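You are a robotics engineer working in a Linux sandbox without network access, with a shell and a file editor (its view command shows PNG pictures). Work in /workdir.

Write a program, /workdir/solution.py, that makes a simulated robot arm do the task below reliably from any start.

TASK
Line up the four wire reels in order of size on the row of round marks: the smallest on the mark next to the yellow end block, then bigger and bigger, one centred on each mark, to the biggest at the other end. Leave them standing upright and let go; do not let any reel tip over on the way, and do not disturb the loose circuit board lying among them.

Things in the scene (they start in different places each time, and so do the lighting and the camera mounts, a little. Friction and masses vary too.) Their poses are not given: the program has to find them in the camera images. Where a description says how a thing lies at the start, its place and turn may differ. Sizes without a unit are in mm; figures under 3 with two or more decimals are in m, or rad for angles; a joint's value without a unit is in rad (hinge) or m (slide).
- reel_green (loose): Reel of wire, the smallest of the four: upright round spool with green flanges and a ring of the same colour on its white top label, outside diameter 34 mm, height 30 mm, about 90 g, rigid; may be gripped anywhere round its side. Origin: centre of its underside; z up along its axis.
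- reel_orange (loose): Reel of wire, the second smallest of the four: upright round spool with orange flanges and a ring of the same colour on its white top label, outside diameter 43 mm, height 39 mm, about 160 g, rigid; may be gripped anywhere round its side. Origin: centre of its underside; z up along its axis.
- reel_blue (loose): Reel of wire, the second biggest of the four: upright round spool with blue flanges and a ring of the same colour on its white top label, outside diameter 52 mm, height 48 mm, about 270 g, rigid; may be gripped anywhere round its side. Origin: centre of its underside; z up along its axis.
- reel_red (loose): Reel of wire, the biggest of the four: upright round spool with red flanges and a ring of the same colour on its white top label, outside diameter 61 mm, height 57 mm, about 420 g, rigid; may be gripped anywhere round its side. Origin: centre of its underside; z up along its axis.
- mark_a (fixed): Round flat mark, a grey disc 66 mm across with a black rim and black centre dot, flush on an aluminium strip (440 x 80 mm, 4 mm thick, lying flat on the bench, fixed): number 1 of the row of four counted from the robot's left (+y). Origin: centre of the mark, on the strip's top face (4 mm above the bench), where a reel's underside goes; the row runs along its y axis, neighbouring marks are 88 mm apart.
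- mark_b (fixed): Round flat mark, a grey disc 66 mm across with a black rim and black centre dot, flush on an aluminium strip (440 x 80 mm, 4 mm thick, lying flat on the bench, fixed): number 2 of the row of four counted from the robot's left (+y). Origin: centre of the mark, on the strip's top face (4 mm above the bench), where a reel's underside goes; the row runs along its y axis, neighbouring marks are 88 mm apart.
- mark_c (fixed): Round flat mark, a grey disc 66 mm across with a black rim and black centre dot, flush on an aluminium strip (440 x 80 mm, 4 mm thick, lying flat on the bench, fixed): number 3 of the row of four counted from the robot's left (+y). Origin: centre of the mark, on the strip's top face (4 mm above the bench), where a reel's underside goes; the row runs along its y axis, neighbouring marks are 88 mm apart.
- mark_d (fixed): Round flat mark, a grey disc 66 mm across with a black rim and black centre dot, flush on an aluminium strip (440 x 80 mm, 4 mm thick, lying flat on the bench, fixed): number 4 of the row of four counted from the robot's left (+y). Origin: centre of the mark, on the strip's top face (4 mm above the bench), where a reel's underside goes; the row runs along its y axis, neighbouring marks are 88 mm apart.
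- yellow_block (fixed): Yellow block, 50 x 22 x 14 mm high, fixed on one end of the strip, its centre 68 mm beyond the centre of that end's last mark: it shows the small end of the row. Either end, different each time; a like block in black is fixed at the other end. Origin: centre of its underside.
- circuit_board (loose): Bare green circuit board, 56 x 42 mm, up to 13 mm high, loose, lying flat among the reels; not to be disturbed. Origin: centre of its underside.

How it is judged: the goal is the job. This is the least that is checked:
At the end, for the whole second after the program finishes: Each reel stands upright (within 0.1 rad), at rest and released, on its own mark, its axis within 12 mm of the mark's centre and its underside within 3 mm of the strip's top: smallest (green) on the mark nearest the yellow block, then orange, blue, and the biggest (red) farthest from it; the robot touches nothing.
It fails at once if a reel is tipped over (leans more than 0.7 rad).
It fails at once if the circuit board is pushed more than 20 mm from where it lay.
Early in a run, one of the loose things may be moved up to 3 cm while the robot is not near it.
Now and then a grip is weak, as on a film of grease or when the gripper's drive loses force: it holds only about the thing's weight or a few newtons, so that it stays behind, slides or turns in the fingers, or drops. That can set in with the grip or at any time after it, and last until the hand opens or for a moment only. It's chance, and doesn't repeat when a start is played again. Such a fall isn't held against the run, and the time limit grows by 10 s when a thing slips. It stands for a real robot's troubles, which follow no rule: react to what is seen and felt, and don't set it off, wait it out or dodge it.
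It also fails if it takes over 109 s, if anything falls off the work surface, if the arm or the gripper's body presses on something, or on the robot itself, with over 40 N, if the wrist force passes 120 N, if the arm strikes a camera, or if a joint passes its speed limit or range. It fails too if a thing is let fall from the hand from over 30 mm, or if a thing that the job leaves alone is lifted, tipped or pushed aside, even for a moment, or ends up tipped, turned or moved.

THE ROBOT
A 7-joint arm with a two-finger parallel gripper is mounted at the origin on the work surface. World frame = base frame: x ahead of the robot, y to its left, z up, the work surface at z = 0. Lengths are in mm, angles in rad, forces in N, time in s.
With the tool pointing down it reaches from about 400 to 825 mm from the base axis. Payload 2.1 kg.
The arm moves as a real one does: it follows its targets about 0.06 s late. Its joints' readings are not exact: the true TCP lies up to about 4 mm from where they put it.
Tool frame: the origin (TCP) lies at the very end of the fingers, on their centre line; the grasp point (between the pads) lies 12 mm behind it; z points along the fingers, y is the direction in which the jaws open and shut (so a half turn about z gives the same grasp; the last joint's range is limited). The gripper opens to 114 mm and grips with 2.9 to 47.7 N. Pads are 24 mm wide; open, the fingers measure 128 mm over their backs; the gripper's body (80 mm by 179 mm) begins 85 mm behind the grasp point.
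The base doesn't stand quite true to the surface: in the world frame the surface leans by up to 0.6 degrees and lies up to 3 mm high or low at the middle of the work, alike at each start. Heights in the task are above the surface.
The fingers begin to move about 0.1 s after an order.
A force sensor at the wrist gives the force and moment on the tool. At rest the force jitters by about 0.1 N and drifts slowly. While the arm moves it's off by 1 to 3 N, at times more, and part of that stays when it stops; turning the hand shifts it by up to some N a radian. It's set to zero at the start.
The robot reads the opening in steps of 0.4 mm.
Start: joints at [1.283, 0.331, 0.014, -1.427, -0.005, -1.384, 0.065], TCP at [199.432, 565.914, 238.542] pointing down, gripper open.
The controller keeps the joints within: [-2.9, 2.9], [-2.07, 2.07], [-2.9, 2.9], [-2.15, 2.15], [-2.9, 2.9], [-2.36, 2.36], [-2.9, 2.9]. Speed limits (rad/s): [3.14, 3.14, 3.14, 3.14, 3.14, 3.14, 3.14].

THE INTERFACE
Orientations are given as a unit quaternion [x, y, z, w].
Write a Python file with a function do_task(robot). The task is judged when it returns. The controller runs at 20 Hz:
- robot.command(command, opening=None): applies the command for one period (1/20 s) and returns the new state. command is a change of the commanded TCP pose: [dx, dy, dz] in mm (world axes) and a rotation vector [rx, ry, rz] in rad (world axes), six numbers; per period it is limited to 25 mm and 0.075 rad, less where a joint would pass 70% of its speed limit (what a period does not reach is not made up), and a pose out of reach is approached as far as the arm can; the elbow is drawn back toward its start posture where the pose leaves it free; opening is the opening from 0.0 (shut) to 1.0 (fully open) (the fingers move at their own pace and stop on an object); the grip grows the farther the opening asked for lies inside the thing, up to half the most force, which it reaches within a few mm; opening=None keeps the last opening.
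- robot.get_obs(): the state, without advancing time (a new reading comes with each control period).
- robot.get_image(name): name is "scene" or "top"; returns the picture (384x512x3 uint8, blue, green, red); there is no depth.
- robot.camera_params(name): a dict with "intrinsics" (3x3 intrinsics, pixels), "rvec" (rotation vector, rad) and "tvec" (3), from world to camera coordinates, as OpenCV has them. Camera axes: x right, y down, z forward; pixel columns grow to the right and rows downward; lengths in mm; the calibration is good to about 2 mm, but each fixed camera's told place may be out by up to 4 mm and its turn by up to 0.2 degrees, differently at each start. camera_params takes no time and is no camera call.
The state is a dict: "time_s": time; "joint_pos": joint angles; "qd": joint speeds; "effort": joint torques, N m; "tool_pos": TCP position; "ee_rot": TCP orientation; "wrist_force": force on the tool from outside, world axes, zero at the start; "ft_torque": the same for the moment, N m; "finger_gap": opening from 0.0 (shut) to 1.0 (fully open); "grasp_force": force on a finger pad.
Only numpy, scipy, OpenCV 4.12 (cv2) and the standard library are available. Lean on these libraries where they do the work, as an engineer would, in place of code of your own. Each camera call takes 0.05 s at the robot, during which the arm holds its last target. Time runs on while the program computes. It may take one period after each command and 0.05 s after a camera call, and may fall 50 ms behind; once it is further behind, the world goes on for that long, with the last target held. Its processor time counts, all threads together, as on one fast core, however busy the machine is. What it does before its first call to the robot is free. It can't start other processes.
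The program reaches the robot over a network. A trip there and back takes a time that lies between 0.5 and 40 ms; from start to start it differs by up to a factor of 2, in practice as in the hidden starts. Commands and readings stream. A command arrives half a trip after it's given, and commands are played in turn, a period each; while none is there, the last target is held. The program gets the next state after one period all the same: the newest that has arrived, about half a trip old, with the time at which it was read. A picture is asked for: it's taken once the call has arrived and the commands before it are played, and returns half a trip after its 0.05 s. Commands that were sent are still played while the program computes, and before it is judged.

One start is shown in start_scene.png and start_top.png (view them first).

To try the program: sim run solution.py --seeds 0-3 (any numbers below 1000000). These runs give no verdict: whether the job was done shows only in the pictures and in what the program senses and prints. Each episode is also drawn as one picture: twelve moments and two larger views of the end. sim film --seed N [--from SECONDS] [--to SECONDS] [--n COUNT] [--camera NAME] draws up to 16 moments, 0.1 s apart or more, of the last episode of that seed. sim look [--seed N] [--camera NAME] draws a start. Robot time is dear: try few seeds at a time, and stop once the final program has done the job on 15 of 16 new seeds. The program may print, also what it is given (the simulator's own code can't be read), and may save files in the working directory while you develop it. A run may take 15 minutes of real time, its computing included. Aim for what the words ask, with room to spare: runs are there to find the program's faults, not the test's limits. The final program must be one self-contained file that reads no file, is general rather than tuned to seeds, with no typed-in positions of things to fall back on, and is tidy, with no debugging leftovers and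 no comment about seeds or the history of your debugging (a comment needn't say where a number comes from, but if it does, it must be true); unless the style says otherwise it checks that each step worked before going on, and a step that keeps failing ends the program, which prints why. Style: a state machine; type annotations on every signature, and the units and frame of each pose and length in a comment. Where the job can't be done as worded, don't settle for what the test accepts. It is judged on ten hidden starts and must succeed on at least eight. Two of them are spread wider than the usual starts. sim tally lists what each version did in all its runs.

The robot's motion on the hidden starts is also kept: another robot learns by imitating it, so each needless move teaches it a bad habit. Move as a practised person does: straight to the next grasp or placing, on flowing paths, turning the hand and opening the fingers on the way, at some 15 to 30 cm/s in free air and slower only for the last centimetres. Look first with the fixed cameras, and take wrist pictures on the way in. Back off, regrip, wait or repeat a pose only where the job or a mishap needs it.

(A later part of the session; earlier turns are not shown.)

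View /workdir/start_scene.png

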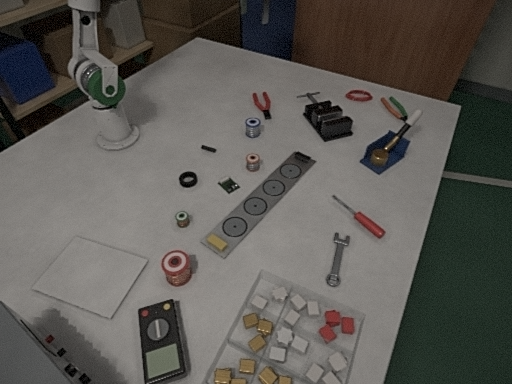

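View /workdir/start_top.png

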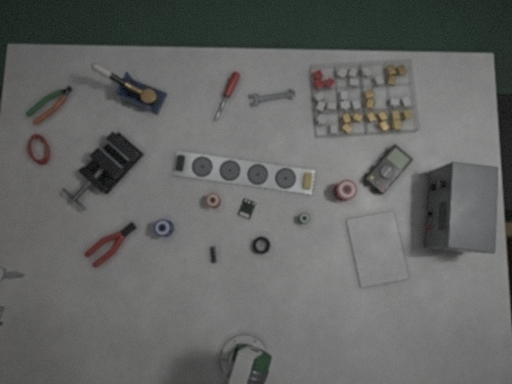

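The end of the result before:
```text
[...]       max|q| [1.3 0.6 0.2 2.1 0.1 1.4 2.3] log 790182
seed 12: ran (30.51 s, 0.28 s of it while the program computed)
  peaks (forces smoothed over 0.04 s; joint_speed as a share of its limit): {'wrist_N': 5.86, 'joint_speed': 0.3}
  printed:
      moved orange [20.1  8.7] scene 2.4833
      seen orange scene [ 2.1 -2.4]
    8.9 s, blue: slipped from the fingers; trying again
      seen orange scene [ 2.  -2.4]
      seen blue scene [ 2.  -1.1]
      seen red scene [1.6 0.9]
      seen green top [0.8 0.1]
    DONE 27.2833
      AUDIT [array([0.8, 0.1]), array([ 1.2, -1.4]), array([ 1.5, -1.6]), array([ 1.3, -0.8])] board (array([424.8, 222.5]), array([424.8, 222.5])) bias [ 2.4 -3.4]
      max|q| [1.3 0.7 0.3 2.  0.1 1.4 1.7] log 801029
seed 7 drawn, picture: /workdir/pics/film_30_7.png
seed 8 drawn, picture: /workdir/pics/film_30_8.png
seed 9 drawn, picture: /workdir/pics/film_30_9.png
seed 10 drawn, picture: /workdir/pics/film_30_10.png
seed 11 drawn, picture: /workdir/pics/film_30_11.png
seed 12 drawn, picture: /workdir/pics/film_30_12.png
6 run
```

```bash
cd /workdir/dev; python3 - <<'E'
import pickle,glob,numpy as np
from scipy.spatial.transform import Rotation as R
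from scipy.optimize import least_squares
np.set_printoptions(precision=1,suppress=True,linewidth=200)
F=sorted(glob.glob('log_*'));L=[pickle.load(open(f,'rb')) for f in F]
O=[l[4] for d in L for l in d['log']]
P=np.array([o['tool_pos'] for o in O]);Z=R.from_quat([o['ee_rot'] for o in O]).apply([0,0,1]);q=np.array([o['joint_pos'][3] for o in O])
def j4(x,P,Z): return -np.arccos((((P-x[0]*Z-[0,0,x[1]])**2).sum(-1)-2*x[2]**2-x[3]*100)/(2*x[2]**2))
r=least_squares(lambda x:j4(x,P,Z)-q,[400,317,465,0]);print(r.x,np.abs(r.fun).max())
for rr in (380,400,415,430):
  for z in (14,50,100):
    l=max(430-.4*z-rr,0)/r.x[0]; print(rr,z,'%.3f %.3f'%(j4(r.x,np.array([rr,0,z]),np.array([0,0,-1.])),j4(r.x,np.array([rr,0,z]),-np.array([np.sin(l),0,np.cos(l)]))))
for f,d in list(zip(F,L))[-6:]:
    lg=d['log']
    for i in range(1,len(lg)):
        if lg[i][0]=='recover' and lg[i-1][0]!='recover':
            print(f,d['marks'][['green','orange','blue','red'].index(lg[i][1])])
            for st,n,p,op,o in lg[i-16:i+1]: print('  %.2f'%o['time_s'],st[:4],n[0],o['tool_pos'],'F',o['wrist_force'],'gap %.1f gf %.1f'%(o['finger_gap']*114,o['grasp_force']))
            nx=[l for l in lg[i:] if l[0]=='grasp' and l[1]==lg[i][1]]
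            print('  next grasp',nx and nx[0][2])
E
```

View /workdir/pics/film_30_8.png

```text
[ 204.    79.5  473.7 -203.4] 0.04620914004611154
380 14 -2.202 -2.111
380 50 -2.171 -2.111
380 100 -2.118 -2.099
400 14 -2.160 -2.108
400 50 -2.130 -2.109
400 100 -2.078 -2.078
415 14 -2.127 -2.107
415 50 -2.098 -2.098
415 100 -2.047 -2.047
430 14 -2.094 -2.094
430 50 -2.066 -2.066
430 100 -2.016 -2.016
log_1799215773787771368.pkl [ 602.2 -118.9]
  18.00 gras o [ 495.8 -258.9   15.4] F [ 0.7 -0.1  0.1] gap 63.7 gf 0.0
  18.05 gras o [ 495.8 -258.9   15.4] F [ 0.9 -0.   0.1] gap 57.3 gf 0.0
  18.10 gras o [ 495.7 -258.9   15.3] F [ 0.7 -0.   0.1] gap 50.6 gf 0.0
  18.15 gras o [ 495.9 -258.8   15.2] F [ 1.3  0.9 -0.4] gap 43.8 gf 0.0
  18.20 gras o [ 496.  -259.    15.2] F [ 0.6 -0.   0.4] gap 42.7 gf 23.8
  18.25 carr o [ 496.  -259.    15.2] F [0.7 0.1 0.8] gap 42.7 gf 23.8
  18.30 carr o [ 496.  -259.    15.2] F [0.8 0.2 1.2] gap 42.7 gf 23.8
  18.35 carr o [ 496.  -259.    15.2] F [0.7 0.2 1.1] gap 42.7 gf 23.8
  18.40 carr o [ 495.8 -259.    15.5] F [ 1.  -0.1 -1.2] gap 43.1 gf 7.3
  18.45 carr o [ 495.7 -258.9   17.5] F [ 1.4 -0.6 -1.1] gap 43.1 gf 5.5
  18.50 carr o [ 494.1 -258.    21.5] F [ 0.5  0.1 -1. ] gap 43.1 gf 5.3
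  18.55 carr o [ 492.7 -257.5   27.7] F [ 0.9 -0.4 -0.4] gap 43.1 gf 5.3
  18.60 carr o [ 492.4 -257.1   34.9] F [ 0.6 -0.8 -0.1] gap 42.7 gf 5.3
  18.65 carr o [ 493.3 -254.3   41.6] F [ 1.  -0.4  0.3] gap 36.7 gf 0.0
  18.70 carr o [ 495.4 -249.1   47. ] F [ 0.5 -1.   0.1] gap 33.0 gf 0.0
  18.75 carr o [ 498.9 -241.1   51.1] F [ 0.  -1.1  0.8] gap 31.8 gf 0.0
  18.80 reco o [ 505.2 -232.7   52.4] F [ 1.7 -0.6  0.6] gap 31.1 gf 0.0
  next grasp [ 498.1 -258.8   15.     0.4]
log_1799215779700987894.pkl [593.1 -39.3]
  13.97 gras b [449.6 211.6  24.4] F [ 0.  -0.1 -0. ] gap 78.3 gf 0.0
  14.02 gras b [449.5 211.6  24.3] F [-0.  -0.1 -0.1] gap 72.7 gf 0.0
  14.07 gras b [449.4 211.5  24.3] F [-0. -0.  0.] gap 66.3 gf 0.0
  14.12 gras b [449.3 211.5  24.2] F [-0.   0.1  0. ] gap 59.5 gf 0.0
  14.17 gras b [450.  211.7  24.2] F [-0.1 -0.6  0.5] gap 52.8 gf 0.3
  14.22 gras b [450.2 211.9  24.2] F [-0.1 -0.4  1. ] gap 51.7 gf 23.9
  14.27 carr b [450.2 211.9  24.1] F [-0.2 -0.2  1.5] gap 51.7 gf 23.9
  14.32 carr b [450.2 211.9  24.2] F [ 0.1 -0.1  0.8] gap 51.7 gf 23.9
  14.37 carr b [449.7 211.7  24.2] F [ 0.5  0.2 -1.5] gap 51.7 gf 18.4
  14.42 carr b [448.7 211.3  24.5] F [ 0.   0.1 -1.5] gap 52.1 gf 10.8
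  14.47 carr b [448.2 211.   26.3] F [-0.  -0.2 -2.1] gap 52.1 gf 10.2
  14.52 carr b [448.1 210.9  30.8] F [-0.2  0.1 -2.2] gap 52.1 gf 10.1
  14.57 carr b [448.1 211.   37.5] F [ 0.3  0.7 -2. ] gap 51.7 gf 10.1
  14.62 carr b [448.3 211.   45.5] F [-0.6  0.4 -1. ] gap 47.2 gf 0.0
  14.67 carr b [448.8 210.9  53.5] F [-0.3  0.2 -0.1] gap 42.3 gf 0.0
  14.72 carr b [449.9 210.9  59.5] F [-1.   0.1  1.8] gap 40.8 gf 0.0
  14.77 reco b [453.3 210.8  61.2] F [-0.  -0.1  0.3] gap 40.4 gf 0.0
  next grasp [450.2 210.4  24.   -0.3]
log_1799215779700987894.pkl [593.1 -39.3]
  17.10 gras b [448.4 210.1  24.4] F [-0.1 -0.1 -0.1] gap 78.3 gf 0.0
  17.15 gras b [448.4 210.2  24.4] F [-0.2 -0.3 -0. ] gap 72.7 gf 0.0
  17.20 gras b [448.3 210.2  24.4] F [-0.1 -0.1  0. ] gap 66.3 gf 0.0
  17.25 gras b [448.3 210.2  24.5] F [-0.1 -0.1  0.1] gap 59.5 gf 0.0
  17.30 gras b [448.2 210.2  24.4] F [ 0.2 -0.1  0.3] gap 52.8 gf 0.4
  17.35 gras b [448.1 210.2  24.4] F [-0.5 -0.2  1.1] gap 51.7 gf 23.9
  17.40 carr b [448.1 210.2  24.4] F [-0.5 -0.1  1.2] gap 51.7 gf 23.8
  17.45 carr b [448.1 210.2  24.4] F [-0.3 -0.1  1. ] gap 51.7 gf 23.8
  17.50 carr b [448.1 210.2  24.4] F [-0.1  0.1  0.4] gap 51.7 gf 23.8
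  17.55 carr b [448.1 210.2  24.4] F [-0.   0.2 -0.9] gap 52.1 gf 8.3
  17.60 carr b [447.7 209.8  25.8] F [ 0.3 -0.6 -1.5] gap 52.1 gf 6.7
  17.65 carr b [447.  209.4  30.3] F [ 0.3 -0.6 -1.6] gap 52.1 gf 6.5
  17.70 carr b [447.  209.5  37. ] F [-0.1 -0.1 -1.2] gap 51.7 gf 6.5
  17.75 carr b [447.2 209.7  45. ] F [ 0.4  0.6 -0.1] gap 47.9 gf 0.0
  17.80 carr b [447.6 209.6  52.9] F [0.4 0.2 0. ] gap 42.7 gf 0.0
  17.85 carr b [448.8 209.9  58.9] F [-0.6  0.1 -0.2] gap 40.8 gf 0.0
  17.90 reco b [452.7 210.4  60.6] F [0.3 0.2 0. ] gap 40.4 gf 0.0
  next grasp [449.6 210.4  24.   -0.3]
log_1799215801029893524.pkl [659.5 100.5]
  8.11 gras b [548.5  97.2  25.6] F [-0.3  0.2  0.3] gap 76.4 gf 0.0
  8.16 gras b [548.6  97.2  25.5] F [-0.3  0.3  0.1] gap 70.4 gf 0.0
  8.21 gras b [548.4  97.1  25.4] F [-0.2  0.4  0.1] gap 64.0 gf 0.0
  8.26 gras b [548.4  97.1  25.2] F [-0.1  0.2  0.1] gap 57.3 gf 0.0
  8.31 gras b [548.3  97.   25.2] F [-0.3  0.2  0.2] gap 51.7 gf 23.9
  8.36 gras b [548.3  97.   25.2] F [-0.4  0.3  1.2] gap 51.7 gf 23.8
  8.41 carr b [548.3  97.   25.1] F [-0.3  0.3  1.7] gap 51.7 gf 23.8
  8.46 carr b [548.3  97.   25.1] F [-0.3  0.4  2.1] gap 51.7 gf 23.9
  8.51 carr b [548.3  97.   25.2] F [-0.1  0.2 -0.6] gap 52.1 gf 16.4
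  8.56 carr b [548.4  96.9  26. ] F [-0.6  0.2 -1.6] gap 52.1 gf 13.9
  8.61 carr b [547.4  96.8  28.5] F [-0.1  0.  -2.3] gap 52.1 gf 13.6
  8.66 carr b [545.4  96.4  33.2] F [-0.7 -0.3 -2.2] gap 51.7 gf 13.5
  8.71 carr b [544.3  96.1  40. ] F [-1.1 -0.4 -2. ] gap 51.3 gf 13.5
  8.76 carr b [547.9  96.5  47.2] F [ 0.3  0.5 -0.3] gap 45.7 gf 0.0
  8.81 carr b [554.5  97.8  54. ] F [-0.4  0.6  0.6] gap 41.9 gf 0.0
  8.86 carr b [562.8  99.   58.8] F [0.  0.8 1.2] gap 40.8 gf 0.0
  8.91 reco b [567.8  99.4  60. ] F [0.3 0.5 0.9] gap 40.1 gf 0.0
  next grasp [549.2  96.3  24.   -0.8]
```

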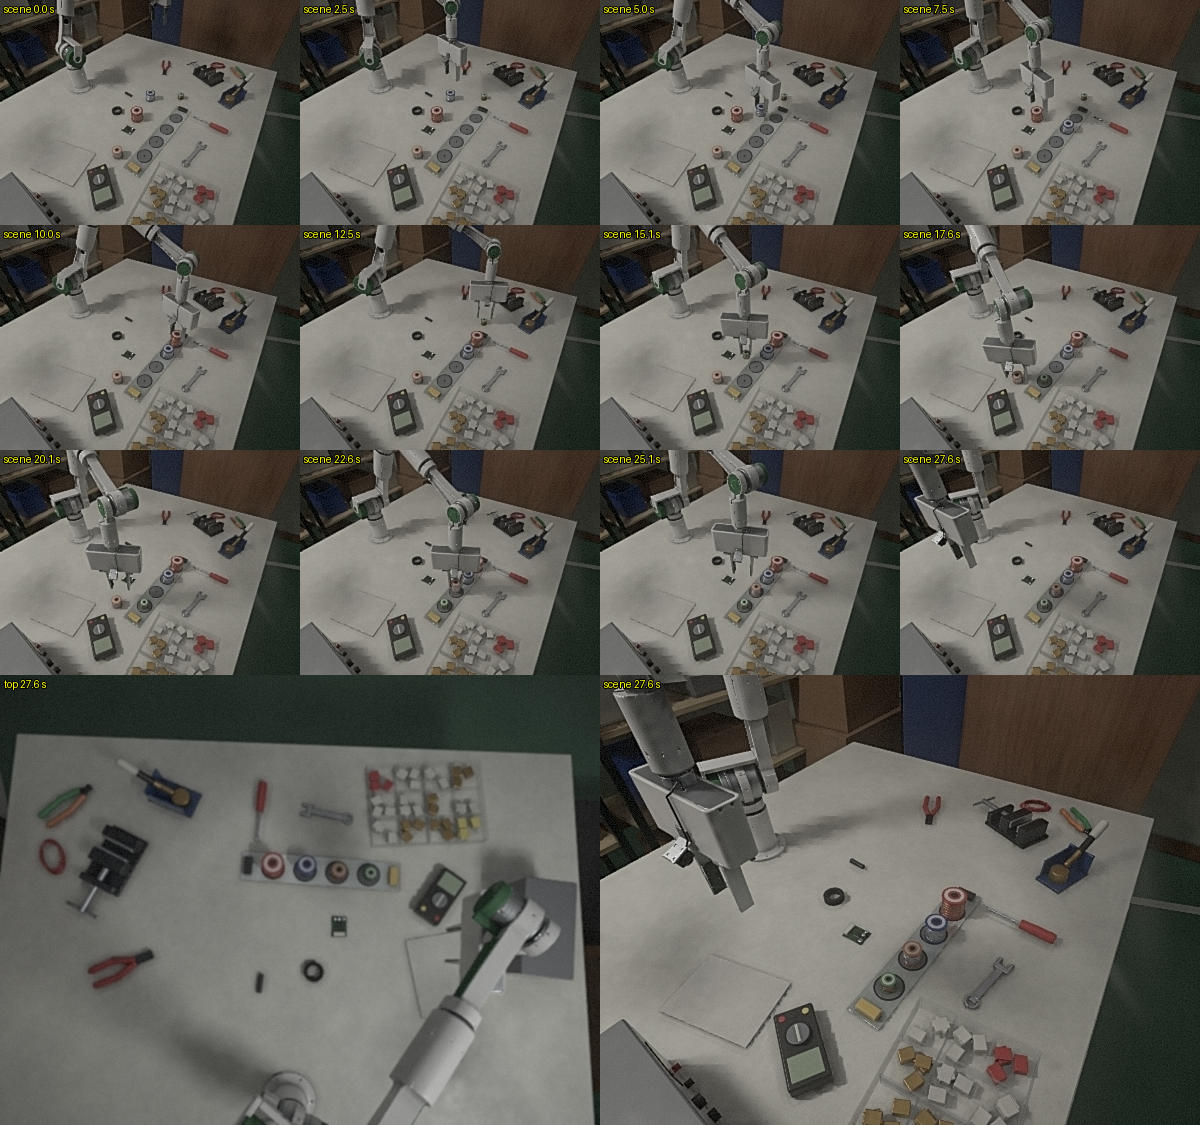

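```bash
cd /workdir; PYTHONPATH=dev python3 - <<'E'
from ed import *
R("HAND_LENGTH = 440.0","HAND_LENGTH = 240.0")
R("FIRM_GRIP = 12.0  # N on a pad","FIRM_GRIP = 17.0  # N on a pad")
R("    RELEASE = auto()\n","    REGRIP = auto()  # the grip gave way at the lift: put the reel back and open\n    RELEASE = auto()\n")
R("State.RECOVER: self.recover, State.INSPECT: self.inspect}","State.REGRIP: self.regrip, State.RECOVER: self.recover, State.INSPECT: self.inspect}")
R('''            self.open_jaws(RELEASE_PLAY)
            return self.retry(reel.name, "the grip is weak", State.GRASP)''','''            return self.retry(reel.name, "the grip is weak", State.REGRIP)''')
R('''arm.wait_until(lambda: arm.state["grasp_force"] > FIRM_GRIP, 0.25)''','''arm.wait_until(lambda: arm.firm, 0.25)''')
R('''    @property
    def push(self)''','''    @property
    def firm(self) -> bool:
        """Whether the pads press as hard as a good grip does."""
        return bool(self.state["grasp_force"] > FIRM_GRIP)

    @property
    def push(self)''')
R('''        reel.look = None
        arm.opening = 2 * reel.radius - SQUEEZE
''','''        reel.look, self.grasp_pose = None, arm.pose.copy()
        arm.opening = 2 * reel.radius - SQUEEZE
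''')
R("        self.place_yaw = 0.0","        self.grasp_pose = self.arm.pose  # TCP x, y, z (mm, world) and yaw (rad) of the last grasp\n        self.place_yaw = 0.0")
R('''        arm.anchor_height()
''','''        arm.anchor_height()
        self.grasp_pose = arm.pose.copy()
''')
R('''            reel.xy = arm.position[:2]
''','''            if not arm.firm and length(pose[:3] - self.grasp_pose[:3]) < GRIP_DEPTH:
                return self.retry(reel.name, "the grip gave way", State.REGRIP)
            reel.xy = arm.position[:2]
''')
R("    def release(self)",'''    def regrip(self) -> State:
        """Put a weakly held reel back where it was taken, and open for a fresh grip."""
        arm, reel = self.arm, self.reel
        arm.yield_upward(0.0)
        for _ in arm.follow(timed(np.array([arm.pose, self.grasp_pose]), lambda _: GENTLE)):
            if not self.holding() or arm.push_rise > BUMP_FORCE:
                arm.yield_upward(0.0)
                return State.RECOVER
        return State.GRASP if self.open_jaws(RELEASE_PLAY) else State.RECOVER

    def release(self)''')
R('''def find_reels(view: View, reels: Sequence[Reel]) -> Optional[list[Array]]:
    """One distinct place (mm, world xy) for each reel, or None."""
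    options = [reel_candidates(view, reel, AREA_CENTRE, AREA_HALF)[:3] for reel in reels]
''','''def find_reels(view: View, spare: View, reels: Sequence[Reel]) -> Optional[list[Array]]:
    """One distinct place (mm, world xy) for each reel, or None; `spare` fills in for `view`."""
    options = []
    for reel in reels:
        found = reel_candidates(view, reel, AREA_CENTRE, AREA_HALF)[:3]
        if not found or found[0][0] < SURE_MATCH:
            found += reel_candidates(spare, reel, AREA_CENTRE, AREA_HALF)[:2]
        options.append(found)
''')
R("find_reels(top, self.reels)","find_reels(top, scene, self.reels)")
B("        marks, scene_marks = find","        if marks is None:\n            return self.retry(\"survey\", \"the yellow",'''        rows = [row for row in map(find_marks, views) if row is not None]
        if not rows:
            return self.retry("survey", "the row of marks was not found", State.SURVEY)
        disagreement = (rows[-1] - rows[0]).mean(axis=0)
        if length(disagreement) > 20.0:
            disagreement = np.zeros(2)
        top.shift, scene.shift = SCENE_WEIGHT * disagreement, (SCENE_WEIGHT - 1) * disagreement
        marks = order_from_yellow(views, rows[0] + top.shift)
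''')
R('''        for reel in self.reels:
            # A bulky''','''        for reel in self.reels:
            reel.base = self.floor(reel.xy)
            # A bulky''')
W()
t=open('dev/tail.py').read().replace("carry release","carry regrip release");open('dev/tail.py','w').write(t)
E
cat > dev/inj.py <<'E'
CARRY_HEIGHT=24.0
def inject(job):
    st=job.arm.step; n={}; f=job.find; c=job.carry; k=[0]
    def carry(): k[0]+=1; n['i']=0; return c()
    job.carry=carry
    def step(p):
        n['i']=n.get('i',0)+1
        if job.robot.st=='carry' and k[0]==2 and n['i']==13: job.arm.opening=2*job.reel.radius+8; print('  inject drop',job.reel.name,p)
        st(p)
        if job.robot.st=='carry' and k[0]==1 and n['i']==4: job.arm.state=dict(job.arm.state,grasp_force=5.); print('  inject weak')
    job.arm.step=step
    job.find=lambda v,r,h: None if v.camera=='scene' else f(v,r,h)
E
cat solution.py dev/tail.py dev/inj.py > dev/runi.py; sim run dev/runi.py --seeds 13-14
```

```text
seed 13: ran (28.84 s, 0.28 s of it while the program computed)
  peaks (forces smoothed over 0.04 s; joint_speed as a share of its limit): {'wrist_N': 7.49, 'joint_speed': 0.23}
  printed:
      inject weak
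    3.9 s, green: the grip gave way; trying again
      inject drop green [559.7 133.1  40.6  -0.1]
    5.7 s, green: slipped from the fingers; trying again
      moved red [ 14.2 -20.8] scene 9.4333
      seen green top [ 4.1 -0.6]
      seen red top [ 3.6 -0.5]
      seen blue top [0.1 1. ]
      seen orange top [ 0.5 -0.3]
    DONE 26.15
      AUDIT [array([ 4.1, -0.3]), array([ 0.5, -0.2]), array([0.3, 1. ]), array([ 3.6, -0.1])] board (array([433. , 292.4]), array([433. , 292.5])) bias [ 3.4 -0.3]
      max|q| [1.3 0.6 0.2 2.  0.1 1.4 1.9] log 887821
seed 14: ran (30.55 s, 0.32 s of it while the program computed)
  peaks (forces smoothed over 0.04 s; joint_speed as a share of its limit): {'wrist_N': 8.16, 'joint_speed': 0.39}
  printed:
      inject weak
    3.8 s, orange: the grip gave way; trying again
      inject drop orange [518.6 192.8  41.3  -0.3]
    5.7 s, orange: slipped from the fingers; trying again
      moved red [-14.4   5. ] scene 8.8333
      seen green top [-2.   1.2]
      seen orange top [0.2 4.1]
      seen red top [ 2.1 -0.4]
      seen blue top [ 4.1 -1.5]
    DONE 27.9417
      AUDIT [array([-2. ,  1.2]), array([0.2, 4.1]), array([ 4.1, -1.5]), array([ 2. , -0.3])] board (array([443.9, -59.4]), array([443.9, -59.4])) bias [-1.5  2.9]
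      max|q| [1.3 0.6 0.2 2.1 0.1 1.4 1.2] log 887872
seed 13 drawn, picture: /workdir/pics/film_32_13.png
seed 14 drawn, picture: /workdir/pics/film_32_14.png
2 run
```

```bash
cd /workdir; sed -n '1,135p' solution.py; echo ......; sed -n '/^class Arm/,$p' solution.py | head -150; awk 'length>100{print FILENAME": "FNR": "length}' solution.py; wc -l solution.py
```

```bash
cd /workdir; sed -n '/    # Looking ---/,$p' solution.py; python3 -m pyflakes solution.py; for c in $(grep -oE '^[A-Z_]+ =' solution.py | tr -d ' ='); do [ $(grep -c "\b$c\b" solution.py) -lt 2 ] && echo unused $c; done
```

```text
"""Line up four wire reels by size on a row of marks.

Units and frames: lengths are in mm, angles in rad, forces in N, times in s. Every position is
in the world frame (x ahead of the robot, y to its left, z up from the bench) unless its comment
says otherwise. The tool points down; "yaw" is the world direction in which the jaws move.
"""
from __future__ import annotations

import itertools
from collections import Counter, deque
from dataclasses import dataclass, field
from enum import Enum, auto
from typing import Any, Callable, Iterator, Optional, Sequence

import cv2
import numpy as np
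from scipy import ndimage
from scipy.spatial.transform import Rotation

Array = np.ndarray

# The things on the bench (mm).
REEL_TYPES = (  # smallest first: name, radius, height, tint of the top against the bench (B, G, R)
    ("green", 17.0, 30.0, (-0.016, 0.039, -0.024)),
    ("orange", 21.5, 39.0, (-0.066, -0.028, 0.094)),
    ("blue", 26.0, 48.0, (0.086, -0.031, -0.055)),
    ("red", 30.5, 57.0, (-0.055, -0.060, 0.115)),
)
MARK_RADIUS = 33.0
MARK_OFFSETS = 88.0 * np.array([-1.5, -0.5, 0.5, 1.5])  # along the row, from its middle
BLOCK_OFFSET = 200.0  # along the row, from its middle
BLOCK_TOP = 18.0
STRIP_TOP = 4.0
STRIP_HALF = (220.0, 40.0)  # along and across the row
BOARD_RADIUS = 38.0  # of a circle that holds the board
BOARD_HEIGHT = 13.0
TALL_CLUTTER = 80.0  # height assumed for a bulky unknown thing

# Vision.
CAMERAS = ("top", "scene")
PIXEL = 2.0  # mm per pixel of a plan view
AREA_CENTRE = np.array([550.0, 0.0])  # mm: the part of the bench in reach, searched for things
AREA_HALF = (300.0, 540.0)  # mm: its half size in x and y
BLUR = 3.0  # mm: how soft the cameras are at the bench
SCENE_WEIGHT = 0.4  # share of the scene camera where the two cameras disagree
MIN_MATCH = 0.5  # least correlation for a pattern searched in a clear view
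SURE_MATCH = 0.72  # least correlation where the arm may be in the way
COLOUR_MATCH = 0.65  # least correlation of the colours alone
TRACK_RANGE = 40.0  # mm: how far from its last place a thing is followed

# The hand (mm).
FULL_OPENING = 114.0
FINGER_THICKNESS = 10.0
PAD_WIDTH = 24.0
BODY_HALF_LENGTH = 90.0
BODY_HALF_WIDTH = 40.0
FINGER_LENGTH = 97.0
GRIP_DEPTH = 24.0  # of the fingertips below a reel's top
GRASP_PLAY = 15.0  # between each pad and the reel on the way down
RELEASE_PLAY = 9.0  # the same on letting go
SQUEEZE = 12.0  # how far inside the reel the jaws are told to go

# Motion.
PERIOD = 0.05  # s
CRUISE = 270.0  # mm/s
LOOKING = 120.0  # mm/s, where a picture is taken on the way
GENTLE = 75.0  # mm/s, round a reel
TOUCH = 22.0  # mm/s, feeling for the strip
ACCELERATION = 750.0  # mm/s^2
TURN_RATE = 1.0  # rad/s
MIN_REACH = 430.0  # mm from the base axis, at the bench with the hand upright
REACH_SLOPE = 0.4  # mm nearer per mm of height
HAND_LENGTH = 240.0  # mm, roughly, from the wrist to the TCP
WRIST_RANGE = 2.5  # rad: the last joint is kept within this
CARRY_HEIGHT = 38.0  # mm: least height of a carried reel's underside
HEADROOM = 16.0  # mm over whatever is passed
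HOVER = 32.0  # mm: fingertips over a reel's top on coming and going
SIDE_ROOM = 14.0  # mm beside whatever is passed
OVERTRAVEL = 8.0  # mm: how far below its expected height the strip is felt for

# Checks.
BUMP_FORCE = 8.0  # N: something is in the way
TOUCH_FORCE = 2.8  # N: the reel has met the strip
FIRM_GRIP = 17.0  # N on a pad
GAP_TOLERANCE = 3.0  # mm between the jaws' gap and the reel's diameter
PLACE_TOLERANCE = 9.0  # mm between a placed reel and its mark's centre
BIAS_GAIN = 0.7  # share of a placing error that is corrected for the next reel
MAX_TRIES = 5
TIME_LIMIT = 100.0  # s


class StepFailed(Exception):
    """The job cannot go on; the message says why."""


@dataclass(eq=False)
class Thing:
    """A loose thing, taken as an upright cylinder."""

    name: str
    radius: float  # mm
    height: float  # mm
    xy: Array = field(default_factory=lambda: np.zeros(2))  # mm, world: its axis
    base: float = 0.0  # mm, world z of what it stands on
    look: Optional[Array] = None  # plan view from the scene camera, kept until it is handled

    @property
    def top(self) -> float:
        """World z of its top (mm)."""
        return self.base + self.height


@dataclass(eq=False)
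class Reel(Thing):
    """A reel and how far its part of the job has come."""

    tint: Array = field(default_factory=lambda: np.zeros(3))
    mark: Array = field(default_factory=lambda: np.zeros(2))  # mm, world: where it belongs
    aim: Array = field(default_factory=lambda: np.zeros(2))  # mm, world: where it is set down
    placed: bool = False
    checked: bool = False  # seen standing on its mark
    # Until it is seen there: the arm's own xy (mm, no bias added) and yaw (rad) on placing it.
    left_at: Optional[tuple[Array, float]] = None

    @property
    def grip_z(self) -> float:
        """Height of the fingertips over the reel's underside (mm), never as low as the board."""
        return max(self.height - GRIP_DEPTH, BOARD_HEIGHT + 1.0)


def unit(angle: Any) -> Array:
    """Horizontal unit vector(s) for world angle(s) in rad."""
    return np.stack([np.cos(angle), np.sin(angle)], axis=-1)


......
class Arm:
    """The robot, driven by poses: TCP x, y, z (mm, world) and yaw (rad)."""

    def __init__(self, robot: Any) -> None:
        self.robot = robot
        self.state = robot.get_obs()
        self.bias = np.zeros(2)  # mm, world xy: where the cameras put the TCP, less its reading
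        self.best_bias = np.zeros(2)  # the latest estimate of it, not yet all in use
        jaw_axis = Rotation.from_quat(self.state["ee_rot"]).apply([0.0, 1.0, 0.0])
        self.pose = np.r_[self.position, heading(jaw_axis)]  # the pose last commanded
        self.attitude = attitude(self.pose)
        self.change = np.zeros(4)  # of the pose, in the last period
        self.opening = self.gap  # mm, last commanded
        # The yaw, less the hand's bearing from the base, that puts the last joint at mid-range.
        self.neutral_yaw = self.pose[3] - heading(self.pose)
        self.pushes: deque[float] = deque([self.push], maxlen=6)  # N, the latest readings

    @property
    def position(self) -> Array:
        """Measured TCP position (mm, world)."""
        return self.state["tool_pos"] + np.r_[self.bias, 0.0]

    @property
    def gap(self) -> float:
        """Measured distance between the pads (mm)."""
        return FULL_OPENING * float(self.state["finger_gap"])

    @property
    def firm(self) -> bool:
        """Whether the pads press as hard as a good grip does."""
        return bool(self.state["grasp_force"] > FIRM_GRIP)

    @property
    def push(self) -> float:
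        """Upward force on the hand (N)."""
        return float(self.state["wrist_force"][2])

    @property
    def push_rise(self) -> float:
        """How much the upward force has grown over the last few periods (N)."""
        return self.push - float(np.median(list(self.pushes)[:3]))

    @property
    def time(self) -> float:
        """Time of the latest reading (s)."""
        return float(self.state["time_s"])

    def step(self, pose: Array) -> None:
        """Command the pose and the current opening for one period."""
        self.change = pose - self.pose
        before, self.attitude = self.attitude, attitude(pose)
        turn = (self.attitude * before.inv()).as_rotvec()
        self.state = self.robot.command([*self.change[:3], *turn],
                                        opening=float(np.clip(self.opening / FULL_OPENING, 0, 1)))
        self.pose = np.array(pose)
        self.pushes.append(self.push)

    def follow(self, poses: Array) -> Iterator[Array]:
        """Step through the poses, handing control back after each; stop iterating to halt."""
        for pose in poses:
            self.step(pose)
            yield pose

    def move(self, poses: Array) -> None:
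        """Step through all the poses."""
        for pose in poses:
            self.step(pose)

    def rise_to(self, z: float) -> None:
        """Go straight up to TCP height z (mm, world), unless already there."""
        if z > self.pose[2] + 1.0:
            self.move(timed(np.array([self.pose, [*self.pose[:2], z, self.pose[3]]]), lambda _: CRUISE))

    def brake(self) -> None:
        """Run out the level motion over two periods."""
        for _ in range(2):
            self.step(self.pose + self.change * [0.5, 0.5, 0.0, 0.5])

    def yield_upward(self, extra: float) -> None:
        """Stop pressing: take the target back to `extra` (mm) above the measured height."""
        self.step(np.r_[self.pose[:2], self.position[2] + extra, self.pose[3]])

    def anchor_height(self) -> None:
        """At rest, take the measured height as the commanded one; this moves nothing."""
        self.pose[2] = self.position[2]

    def learn_bias(self, own_xy: Array, seen_xy: Array, direction: Array) -> None:
        """Learn, along one world direction, from the arm's and the cameras' xy (mm) of one spot."""
        self.best_bias += BIAS_GAIN * ((seen_xy - own_xy - self.best_bias) @ direction) * direction

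    def ease_bias(self) -> None:
        """Bring a little more of the learned bias into use; the next step moves the hand by it."""
        part = np.clip(self.best_bias - self.bias, -0.7, 0.7)
        self.bias += part
        self.pose[:2] += part

    def wait_until(self, done: Callable[[], bool], timeout: float) -> bool:
        """Hold still until `done`, for at most `timeout` s; says whether it came about."""
        for _ in range(round(timeout / PERIOD)):
            self.step(self.pose)
            if done():
                return True
        return False


# ---------------------------------------------------------------------------------------------
# The job
# ---------------------------------------------------------------------------------------------

class State(Enum):
    """The steps of the job."""

    SURVEY = auto()  # find the marks, the reels and the clutter
    CHOOSE = auto()  # pick the next reel
    APPROACH = auto()  # bring the open jaws round it
    GRASP = auto()
    CARRY = auto()  # lift it and set it down on its mark
    REGRIP = auto()  # the grip gave way at the lift: put the reel back and open
    RELEASE = auto()
    RECOVER = auto()  # after a miss or a slip: open, rise and find the reel again
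    INSPECT = auto()  # withdraw and check the row
    DONE = auto()


class Job:
    """The state machine; each state's method does one step, checks it and names the next state."""

    def __init__(self, robot: Any) -> None:
        self.robot = robot
        self.arm = Arm(robot)
        self.reels = [Reel(name, radius, height, tint=np.array(tint))
                      for name, radius, height, tint in REEL_TYPES]
        self.reel = self.reels[0]  # the one in work
        self.clutter: Clutter
        self.shifts = {camera: np.zeros(2) for camera in CAMERAS}  # mm, world xy
        self.eye = np.zeros(3)  # mm, world: the scene camera's place
        self.grasp_pose = self.arm.pose  # TCP x, y, z (mm, world) and yaw (rad) of the last grasp
        self.place_yaw = 0.0  # rad
        self.left_top = 0.0  # mm, world z: top of a released reel that is still between the jaws
        self.bumps: list[Array] = []  # poses (mm, world; rad) at which the hand met something
        self.failures: Counter[str] = Counter()

    def run(self) -> None:
        """Run the states until the job is done."""
        handlers: dict[State, Callable[[], State]] = {
            State.SURVEY: self.survey, State.CHOOSE: self.choose, State.APPROACH: self.approach,
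            State.GRASP: self.grasp, State.CARRY: self.carry, State.RELEASE: self.release,
            State.REGRIP: self.regrip, State.RECOVER: self.recover, State.INSPECT: self.inspect}
        state = State.SURVEY
        while state is not State.DONE:
solution.py: 260: 101
solution.py: 523: 101
solution.py: 604: 104
solution.py: 816: 102
solution.py: 850: 102
solution.py: 920: 101
1009 solution.py
```

```text
    # Looking ---------------------------------------------------------------------------------

    def look(self, camera: str) -> View:
        """Take a picture."""
        return View(camera, self.robot.get_image(camera), self.robot.camera_params(camera),
                    self.shifts[camera])

    def others(self) -> list[Thing]:
        """The loose things besides the reel in work."""
        things = [*self.reels, self.clutter.board]
        return [thing for thing in things if thing is not None and thing is not self.reel]

    def track(self, view: View) -> None:
        """Follow the things not yet handled, and check the reels already placed."""
        for thing in [self.reel, *self.others()]:
            if thing.look is not None:
                self.follow(view, thing)
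        for reel in self.reels:
            if reel.placed and self.sight(view, reel, TRACK_RANGE):
                self.judge(reel, view)

    def follow(self, view: View, thing: Thing) -> None:
        """Update the place of a thing not yet handled, if it is seen to have moved."""
        by_scene = view.camera == "scene"
        xy = follow_look(view, thing) if by_scene else None
        if xy is None and isinstance(thing, Reel):
            xy = self.find(view, thing, TRACK_RANGE)
            if xy is not None and by_scene:
                # Its kept look no longer fits. This slanting camera alone is good to some mm only.
                xy = xy if length(xy - thing.xy) > 8.0 else thing.xy
                thing.look = look_of(view, thing, xy)
        if xy is not None and length(xy - thing.xy) > 3.0:
            thing.xy = xy

    def find(self, view: View, reel: Reel, half: float) -> Optional[Array]:
        """World xy (mm) at which the reel is plainly seen, within `half` (mm) of its last place."""
        for value, xy in reel_candidates(view, reel, reel.xy, half):
            if value >= SURE_MATCH and all(length(xy - other.xy) > other.radius
                                           for other in self.reels if other is not reel):
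                return xy
        return None

    def sight(self, view: View, reel: Reel, half: float) -> bool:
        """Update a handled reel's place if it is seen within `half` (mm) of the last one."""
        reel.base = self.floor(reel.xy)
        xy = self.find(view, reel, half)
        if xy is not None:
            reel.xy, reel.base = xy, self.floor(xy)
        return xy is not None

    def judge(self, reel: Reel, view: View) -> None:
        """Accept a reel just seen on its mark. Only the top camera's word has it moved again."""
        error = length(reel.xy - reel.mark)
        if reel.left_at is not None and error < 2 * PLACE_TOLERANCE:
            # The jaws centred the reel along their axis, so there it shows where the hand was.
            (xy, yaw), reel.left_at = reel.left_at, None
            self.arm.learn_bias(xy, reel.xy, unit(yaw))
        reel.checked = bool(error <= PLACE_TOLERANCE)
        if not reel.checked and view.camera == "top":
            reel.placed = False
            self.retry(reel.name, f"stands {error:.0f} mm off its mark", State.CHOOSE)

    def floor(self, xy: Array) -> float:
        """World z (mm) of the surface at the world point xy (mm): the strip's or the bench's."""
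        first, last = self.reels[0].mark, self.reels[-1].mark
        axes = unit(heading(last - first) + np.array([0.0, np.pi / 2]))
        return STRIP_TOP if (np.abs(axes @ (xy - (first + last) / 2)) < STRIP_HALF).all() else 0.0

    def step_aside(self, xy: Array) -> None:
        """Swing the arm out of the top camera's view of the world point xy (mm)."""
        arm = self.arm
        bearing = heading(xy) + (0.5 if heading(arm.pose) > heading(xy) else -0.5)
        goal = np.r_[np.clip(length(arm.pose[:2]), 450.0, 600.0) * unit(bearing),
                     TALL_CLUTTER + 40.0, arm.pose[3] + bearing - heading(arm.pose)]
        route = choose_route(arm.pose[:2], goal[:2], 0.0, goal[2], [], self.clutter)
        arm.move(timed(arch(arm.pose, route, route.z, goal), lambda _: CRUISE))

    # Deciding --------------------------------------------------------------------------------

    def best_order(self, waiting: Sequence[Reel]) -> tuple[Reel, ...]:
        """The order of work with the shortest, lowest routes and the most room for the fingers."""
        yaws = np.linspace(0.0, np.pi, 12, endpoint=False)
        costs: dict[tuple[Reel, frozenset[Reel]], float] = {}

        def move_cost(reel: Reel, moved: frozenset[Reel]) -> float:
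            """Cost of taking the reel to its mark once those in `moved` are on theirs."""
            if (reel, moved) not in costs:
                things = [Thing(r.name, r.radius, r.height, r.mark if r in moved else r.xy)
                          for r in self.reels if r is not reel]
                blocked = any(length(reel.mark - t.xy) < reel.radius + t.radius + 6 for t in things)
                costs[reel, moved] = (
                    choose_route(reel.xy, reel.mark, reel.radius + FINGER_THICKNESS, CARRY_HEIGHT,
                                 things, self.clutter).cost + 1e4 * blocked
                    + crowding(reel.xy, 2 * (reel.radius + GRASP_PLAY), yaws, things,
                               self.clutter).min())
            return costs[reel, moved]

        def order_cost(order: tuple[Reel, ...]) -> float:
            """Cost of all the moves, and of the empty runs between them."""
            leaving = [self.arm.pose[:2], *(reel.mark for reel in order)]
            return sum(length(reel.xy - leaving[i]) + move_cost(reel, frozenset(order[:i]))
                       for i, reel in enumerate(order))

        return min(itertools.permutations(waiting), key=order_cost)

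    def choose_yaws(self) -> tuple[float, float]:
        """Yaws (rad) for picking and for placing: room for the fingers, with little turning."""
        arm, reel = self.arm, self.reel
        yaws = arm.pose[3] + np.radians(np.arange(-180.0, 180.1, 5.0))
        pick, place = (
            crowding(xy, 2 * (reel.radius + play), yaws, self.others(), self.clutter)
            + sum(500.0 * np.cos(yaws - bump[3]) ** 4 for bump in self.bumps
                  if length(bump[:2] - xy) < 8.0)
            + 1e6 * (np.abs(yaws - heading(xy) - arm.neutral_yaw) > WRIST_RANGE)
            for xy, play in ((reel.xy, GRASP_PLAY), (reel.aim, RELEASE_PLAY)))
        cost = ((pick + 20.0 * np.abs(yaws - arm.pose[3]))[:, None] + place
                + 30.0 * np.abs(yaws[:, None] - yaws))
        i, j = np.unravel_index(cost.argmin(), cost.shape)
        return float(yaws[i]), float(yaws[j])

    def open_jaws(self, play: float) -> bool:
        """Open to `play` (mm) on either side of the reel in work; True once they are nearly there."""
        arm = self.arm
        arm.opening = 2 * (self.reel.radius + play)
        return arm.wait_until(lambda: arm.gap > arm.opening - 5.0, 1.0)

    def holding(self) -> bool:
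        """Whether the reel is between the pads."""
        return abs(self.arm.gap - 2 * self.reel.radius) < GAP_TOLERANCE

    # States ----------------------------------------------------------------------------------

    def survey(self) -> State:
        """Find everything with the fixed cameras and bring the two into agreement."""
        top, scene = views = [self.look(camera) for camera in CAMERAS]
        rows = [row for row in map(find_marks, views) if row is not None]
        if not rows:
            return self.retry("survey", "the row of marks was not found", State.SURVEY)
        disagreement = (rows[-1] - rows[0]).mean(axis=0)
        if length(disagreement) > 20.0:
            disagreement = np.zeros(2)
        top.shift, scene.shift = SCENE_WEIGHT * disagreement, (SCENE_WEIGHT - 1) * disagreement
        marks = order_from_yellow(views, rows[0] + top.shift)
        if marks is None:
            return self.retry("survey", "the yellow block was not found", State.SURVEY)
        places = find_reels(top, scene, self.reels)
        if places is None:
            return self.retry("survey", "not all the reels were found", State.SURVEY)
        for reel, xy, mark in zip(self.reels, places, marks):
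            reel.xy, reel.mark = xy, mark
        self.clutter, self.eye = Clutter(top, self.reels), scene.eye
        for reel in self.reels:
            reel.base = self.floor(reel.xy)
            # A bulky thing may reach over the rim of a mark.
            overlap = reel.radius + 3.0 - self.clutter.tall.at(reel.mark[None])[0]
            reel.aim = reel.mark + np.clip(overlap, 0.0, 5.0) * self.clutter.away_from_tall(reel.mark)
        self.shifts = {view.camera: view.shift for view in views}
        for thing in [self.reel, *self.others()]:
            thing.look = look_of(scene, thing, thing.xy)
        return State.CHOOSE

    def choose(self) -> State:
        """Take up the next reel, if any is left."""
        waiting = [reel for reel in self.reels if not reel.placed]
        if not waiting:
            return State.INSPECT
        self.reel = self.best_order(waiting)[0]
        return State.APPROACH

    def approach(self) -> State:
        """Go to the reel and down round it, turning the hand and setting the jaws on the way."""
        arm, reel = self.arm, self.reel
        pick_yaw, self.place_yaw = self.choose_yaws()
        goal = np.r_[reel.xy, reel.base + reel.grip_z, pick_yaw]
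        opening = 2 * (reel.radius + GRASP_PLAY)
        route = choose_route(arm.pose[:2], reel.xy, opening / 2 + FINGER_THICKNESS,
                             max(reel.top, self.left_top) + HOVER, self.others(), self.clutter)
        path = arch(arm.pose, route, route.z, goal)
        look_from = lookout(path, opening, reel, self.eye)
        look_due = reel.look is not None and length(look_from - arm.pose[:3]) > 40.0

        def speed_limit(poses: Array) -> Array:
            """Ease off for the picture, and where the fingertips pass the reel's top."""
            looking = look_due & (length(poses[:, :3] - look_from) < 4.0)
            arriving = (length(poses[:, :2] - goal[:2]) < 5.0) & (poses[:, 2] < reel.top + 6.0)
            return np.select([arriving, looking], [GENTLE, LOOKING], CRUISE)

        for pose in arm.follow(timed(path, speed_limit)):
            if arm.position[2] > self.left_top:
                arm.opening, self.left_top = opening, 0.0
                arm.ease_bias()
            if arm.push_rise > BUMP_FORCE:
                arm.yield_upward(5.0)
                self.bumps.append(pose)
                return self.retry(reel.name, "the fingers met something", State.RECOVER)
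            if look_due and length(pose[:3] - look_from) < 5.0:
                look_due = False
                self.track(self.look("scene"))
                if length(reel.xy - goal[:2]) > 3.5:
                    return State.APPROACH
        return State.GRASP

    def grasp(self) -> State:
        """Close the jaws and check that they firmly hold a thing of the reel's diameter."""
        arm, reel = self.arm, self.reel
        reel.look, self.grasp_pose = None, arm.pose.copy()
        arm.opening = 2 * reel.radius - SQUEEZE
        arm.wait_until(lambda: arm.gap < 2 * reel.radius + GAP_TOLERANCE, 1.0)
        firm = arm.wait_until(lambda: arm.firm, 0.25)
        if not self.holding():
            return self.retry(reel.name, "not between the pads", State.RECOVER)
        if not firm:
            return self.retry(reel.name, "the grip is weak", State.REGRIP)
        arm.anchor_height()
        self.grasp_pose = arm.pose.copy()
        return State.CARRY

    def carry(self) -> State:
        """Take the reel to its mark and lower it until the strip is felt."""
        arm, reel = self.arm, self.reel
        hold_z = arm.pose[2] - reel.base  # mm: fingertips over the reel's underside
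        rest_z = STRIP_TOP + hold_z
        goal = np.r_[reel.aim, rest_z - OVERTRAVEL, self.place_yaw]
        on_the_spot = length(reel.aim - arm.pose[:2]) < 20.0
        route = choose_route(arm.pose[:2], reel.aim, reel.radius + FINGER_THICKNESS,
                             BLOCK_TOP if on_the_spot else CARRY_HEIGHT, self.others(), self.clutter)

        def speed_limit(poses: Array) -> Array:
            """Creep over the last millimetres."""
            creep = np.interp(poses[:, 2] - rest_z, [4.0, 24.0], [TOUCH, 150.0])
            return np.where(length(poses[:, :2] - goal[:2]) < 2.0, creep, CRUISE)

        for pose in arm.follow(timed(arch(arm.pose, route, route.z + hold_z, goal), speed_limit)):
            if not self.holding():
                arm.brake()
                for other in self.reels:
                    other.checked = False
                return self.retry(reel.name, "slipped from the fingers", State.RECOVER)
            if not arm.firm and length(pose[:3] - self.grasp_pose[:3]) < GRIP_DEPTH:
                return self.retry(reel.name, "the grip gave way", State.REGRIP)
            reel.xy = arm.position[:2]
            landing = length(pose[:2] - goal[:2]) < 15.0 and arm.change[2] < 0.0
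            if landing and arm.push_rise > (TOUCH_FORCE if pose[2] < rest_z + 4.0 else BUMP_FORCE):
                arm.yield_upward(0.0)
                break
        # Away from clutter, an early touch is a reel that has slid down in the fingers; and with
        # no touch at all, a weak grip has let it slide up. Either way it stands on the strip.
        cramped = self.clutter.tall.at(reel.aim[None])[0] < reel.radius + 2 * FINGER_THICKNESS
        if cramped and arm.pose[2] > rest_z + GRIP_DEPTH / 2:
            self.bumps.append(arm.pose)
            reel.base = arm.pose[2] - hold_z
            reel.aim = reel.aim + 2.0 * self.clutter.away_from_tall(reel.aim)
            self.place_yaw = self.choose_yaws()[1]
            return self.retry(reel.name, "came down on something beside its mark", State.CARRY)
        reel.left_at = (arm.pose[:2] - arm.bias, float(arm.pose[3]))
        return State.RELEASE

    def regrip(self) -> State:
        """Put a weakly held reel back where it was taken, and open for a fresh grip."""
        arm, reel = self.arm, self.reel
        arm.yield_upward(0.0)
        for _ in arm.follow(timed(np.array([arm.pose, self.grasp_pose]), lambda _: GENTLE)):
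            if not self.holding() or arm.push_rise > BUMP_FORCE:
                arm.yield_upward(0.0)
                return State.RECOVER
        return State.GRASP if self.open_jaws(RELEASE_PLAY) else State.RECOVER

    def release(self) -> State:
        """Open the jaws, and look round while they move."""
        arm, reel = self.arm, self.reel
        arm.opening = 2 * (reel.radius + RELEASE_PLAY)
        arm.step(arm.pose)
        for camera in CAMERAS:
            self.track(self.look(camera))
        if not self.open_jaws(RELEASE_PLAY):
            return self.retry(reel.name, "the jaws did not open", State.RELEASE)
        reel.xy, reel.base, reel.placed = reel.aim, STRIP_TOP, True
        self.left_top = reel.top
        return State.CHOOSE

    def recover(self) -> State:
        """Open the jaws, rise clear of the reel and find it again."""
        arm, reel = self.arm, self.reel
        reel.look = None
        if arm.opening < 2 * reel.radius:
            self.open_jaws(RELEASE_PLAY)
        arm.rise_to(reel.top + HOVER + 20.0)
        if not any(self.sight(self.look(camera), reel, 70.0) for camera in CAMERAS):
            self.step_aside(reel.xy)
            if not any(self.sight(self.look(camera), reel, 200.0) for camera in CAMERAS):
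                return self.retry(reel.name, "not seen standing anywhere", State.RECOVER)
        reel.placed = bool(length(reel.xy - reel.mark) < PLACE_TOLERANCE / 2)
        return State.CHOOSE

    def inspect(self) -> State:
        """Rise clear of the row and make sure that every reel has been seen on its mark."""
        self.arm.rise_to(self.reels[-1].top + HOVER + 20.0)
        for camera in CAMERAS:
            self.track(self.look(camera))
        for reel in self.reels:
            if reel.placed and not reel.checked:
                self.step_aside(reel.mark)
                self.track(self.look("top"))
            if reel.placed and not reel.checked:
                return self.retry(reel.name, "not seen on its mark", State.INSPECT)
        return State.DONE if all(reel.checked for reel in self.reels) else State.CHOOSE


def do_task(robot: Any) -> None:
    """Line up the reels, smallest next to the yellow block."""
    try:
        Job(robot).run()
        print("Done: all four reels were seen standing on their marks.")
    except StepFailed as reason:
        print(f"Stopped: {reason}")
solution.py:954:14: local variable 'reel' is assigned to but never used
```

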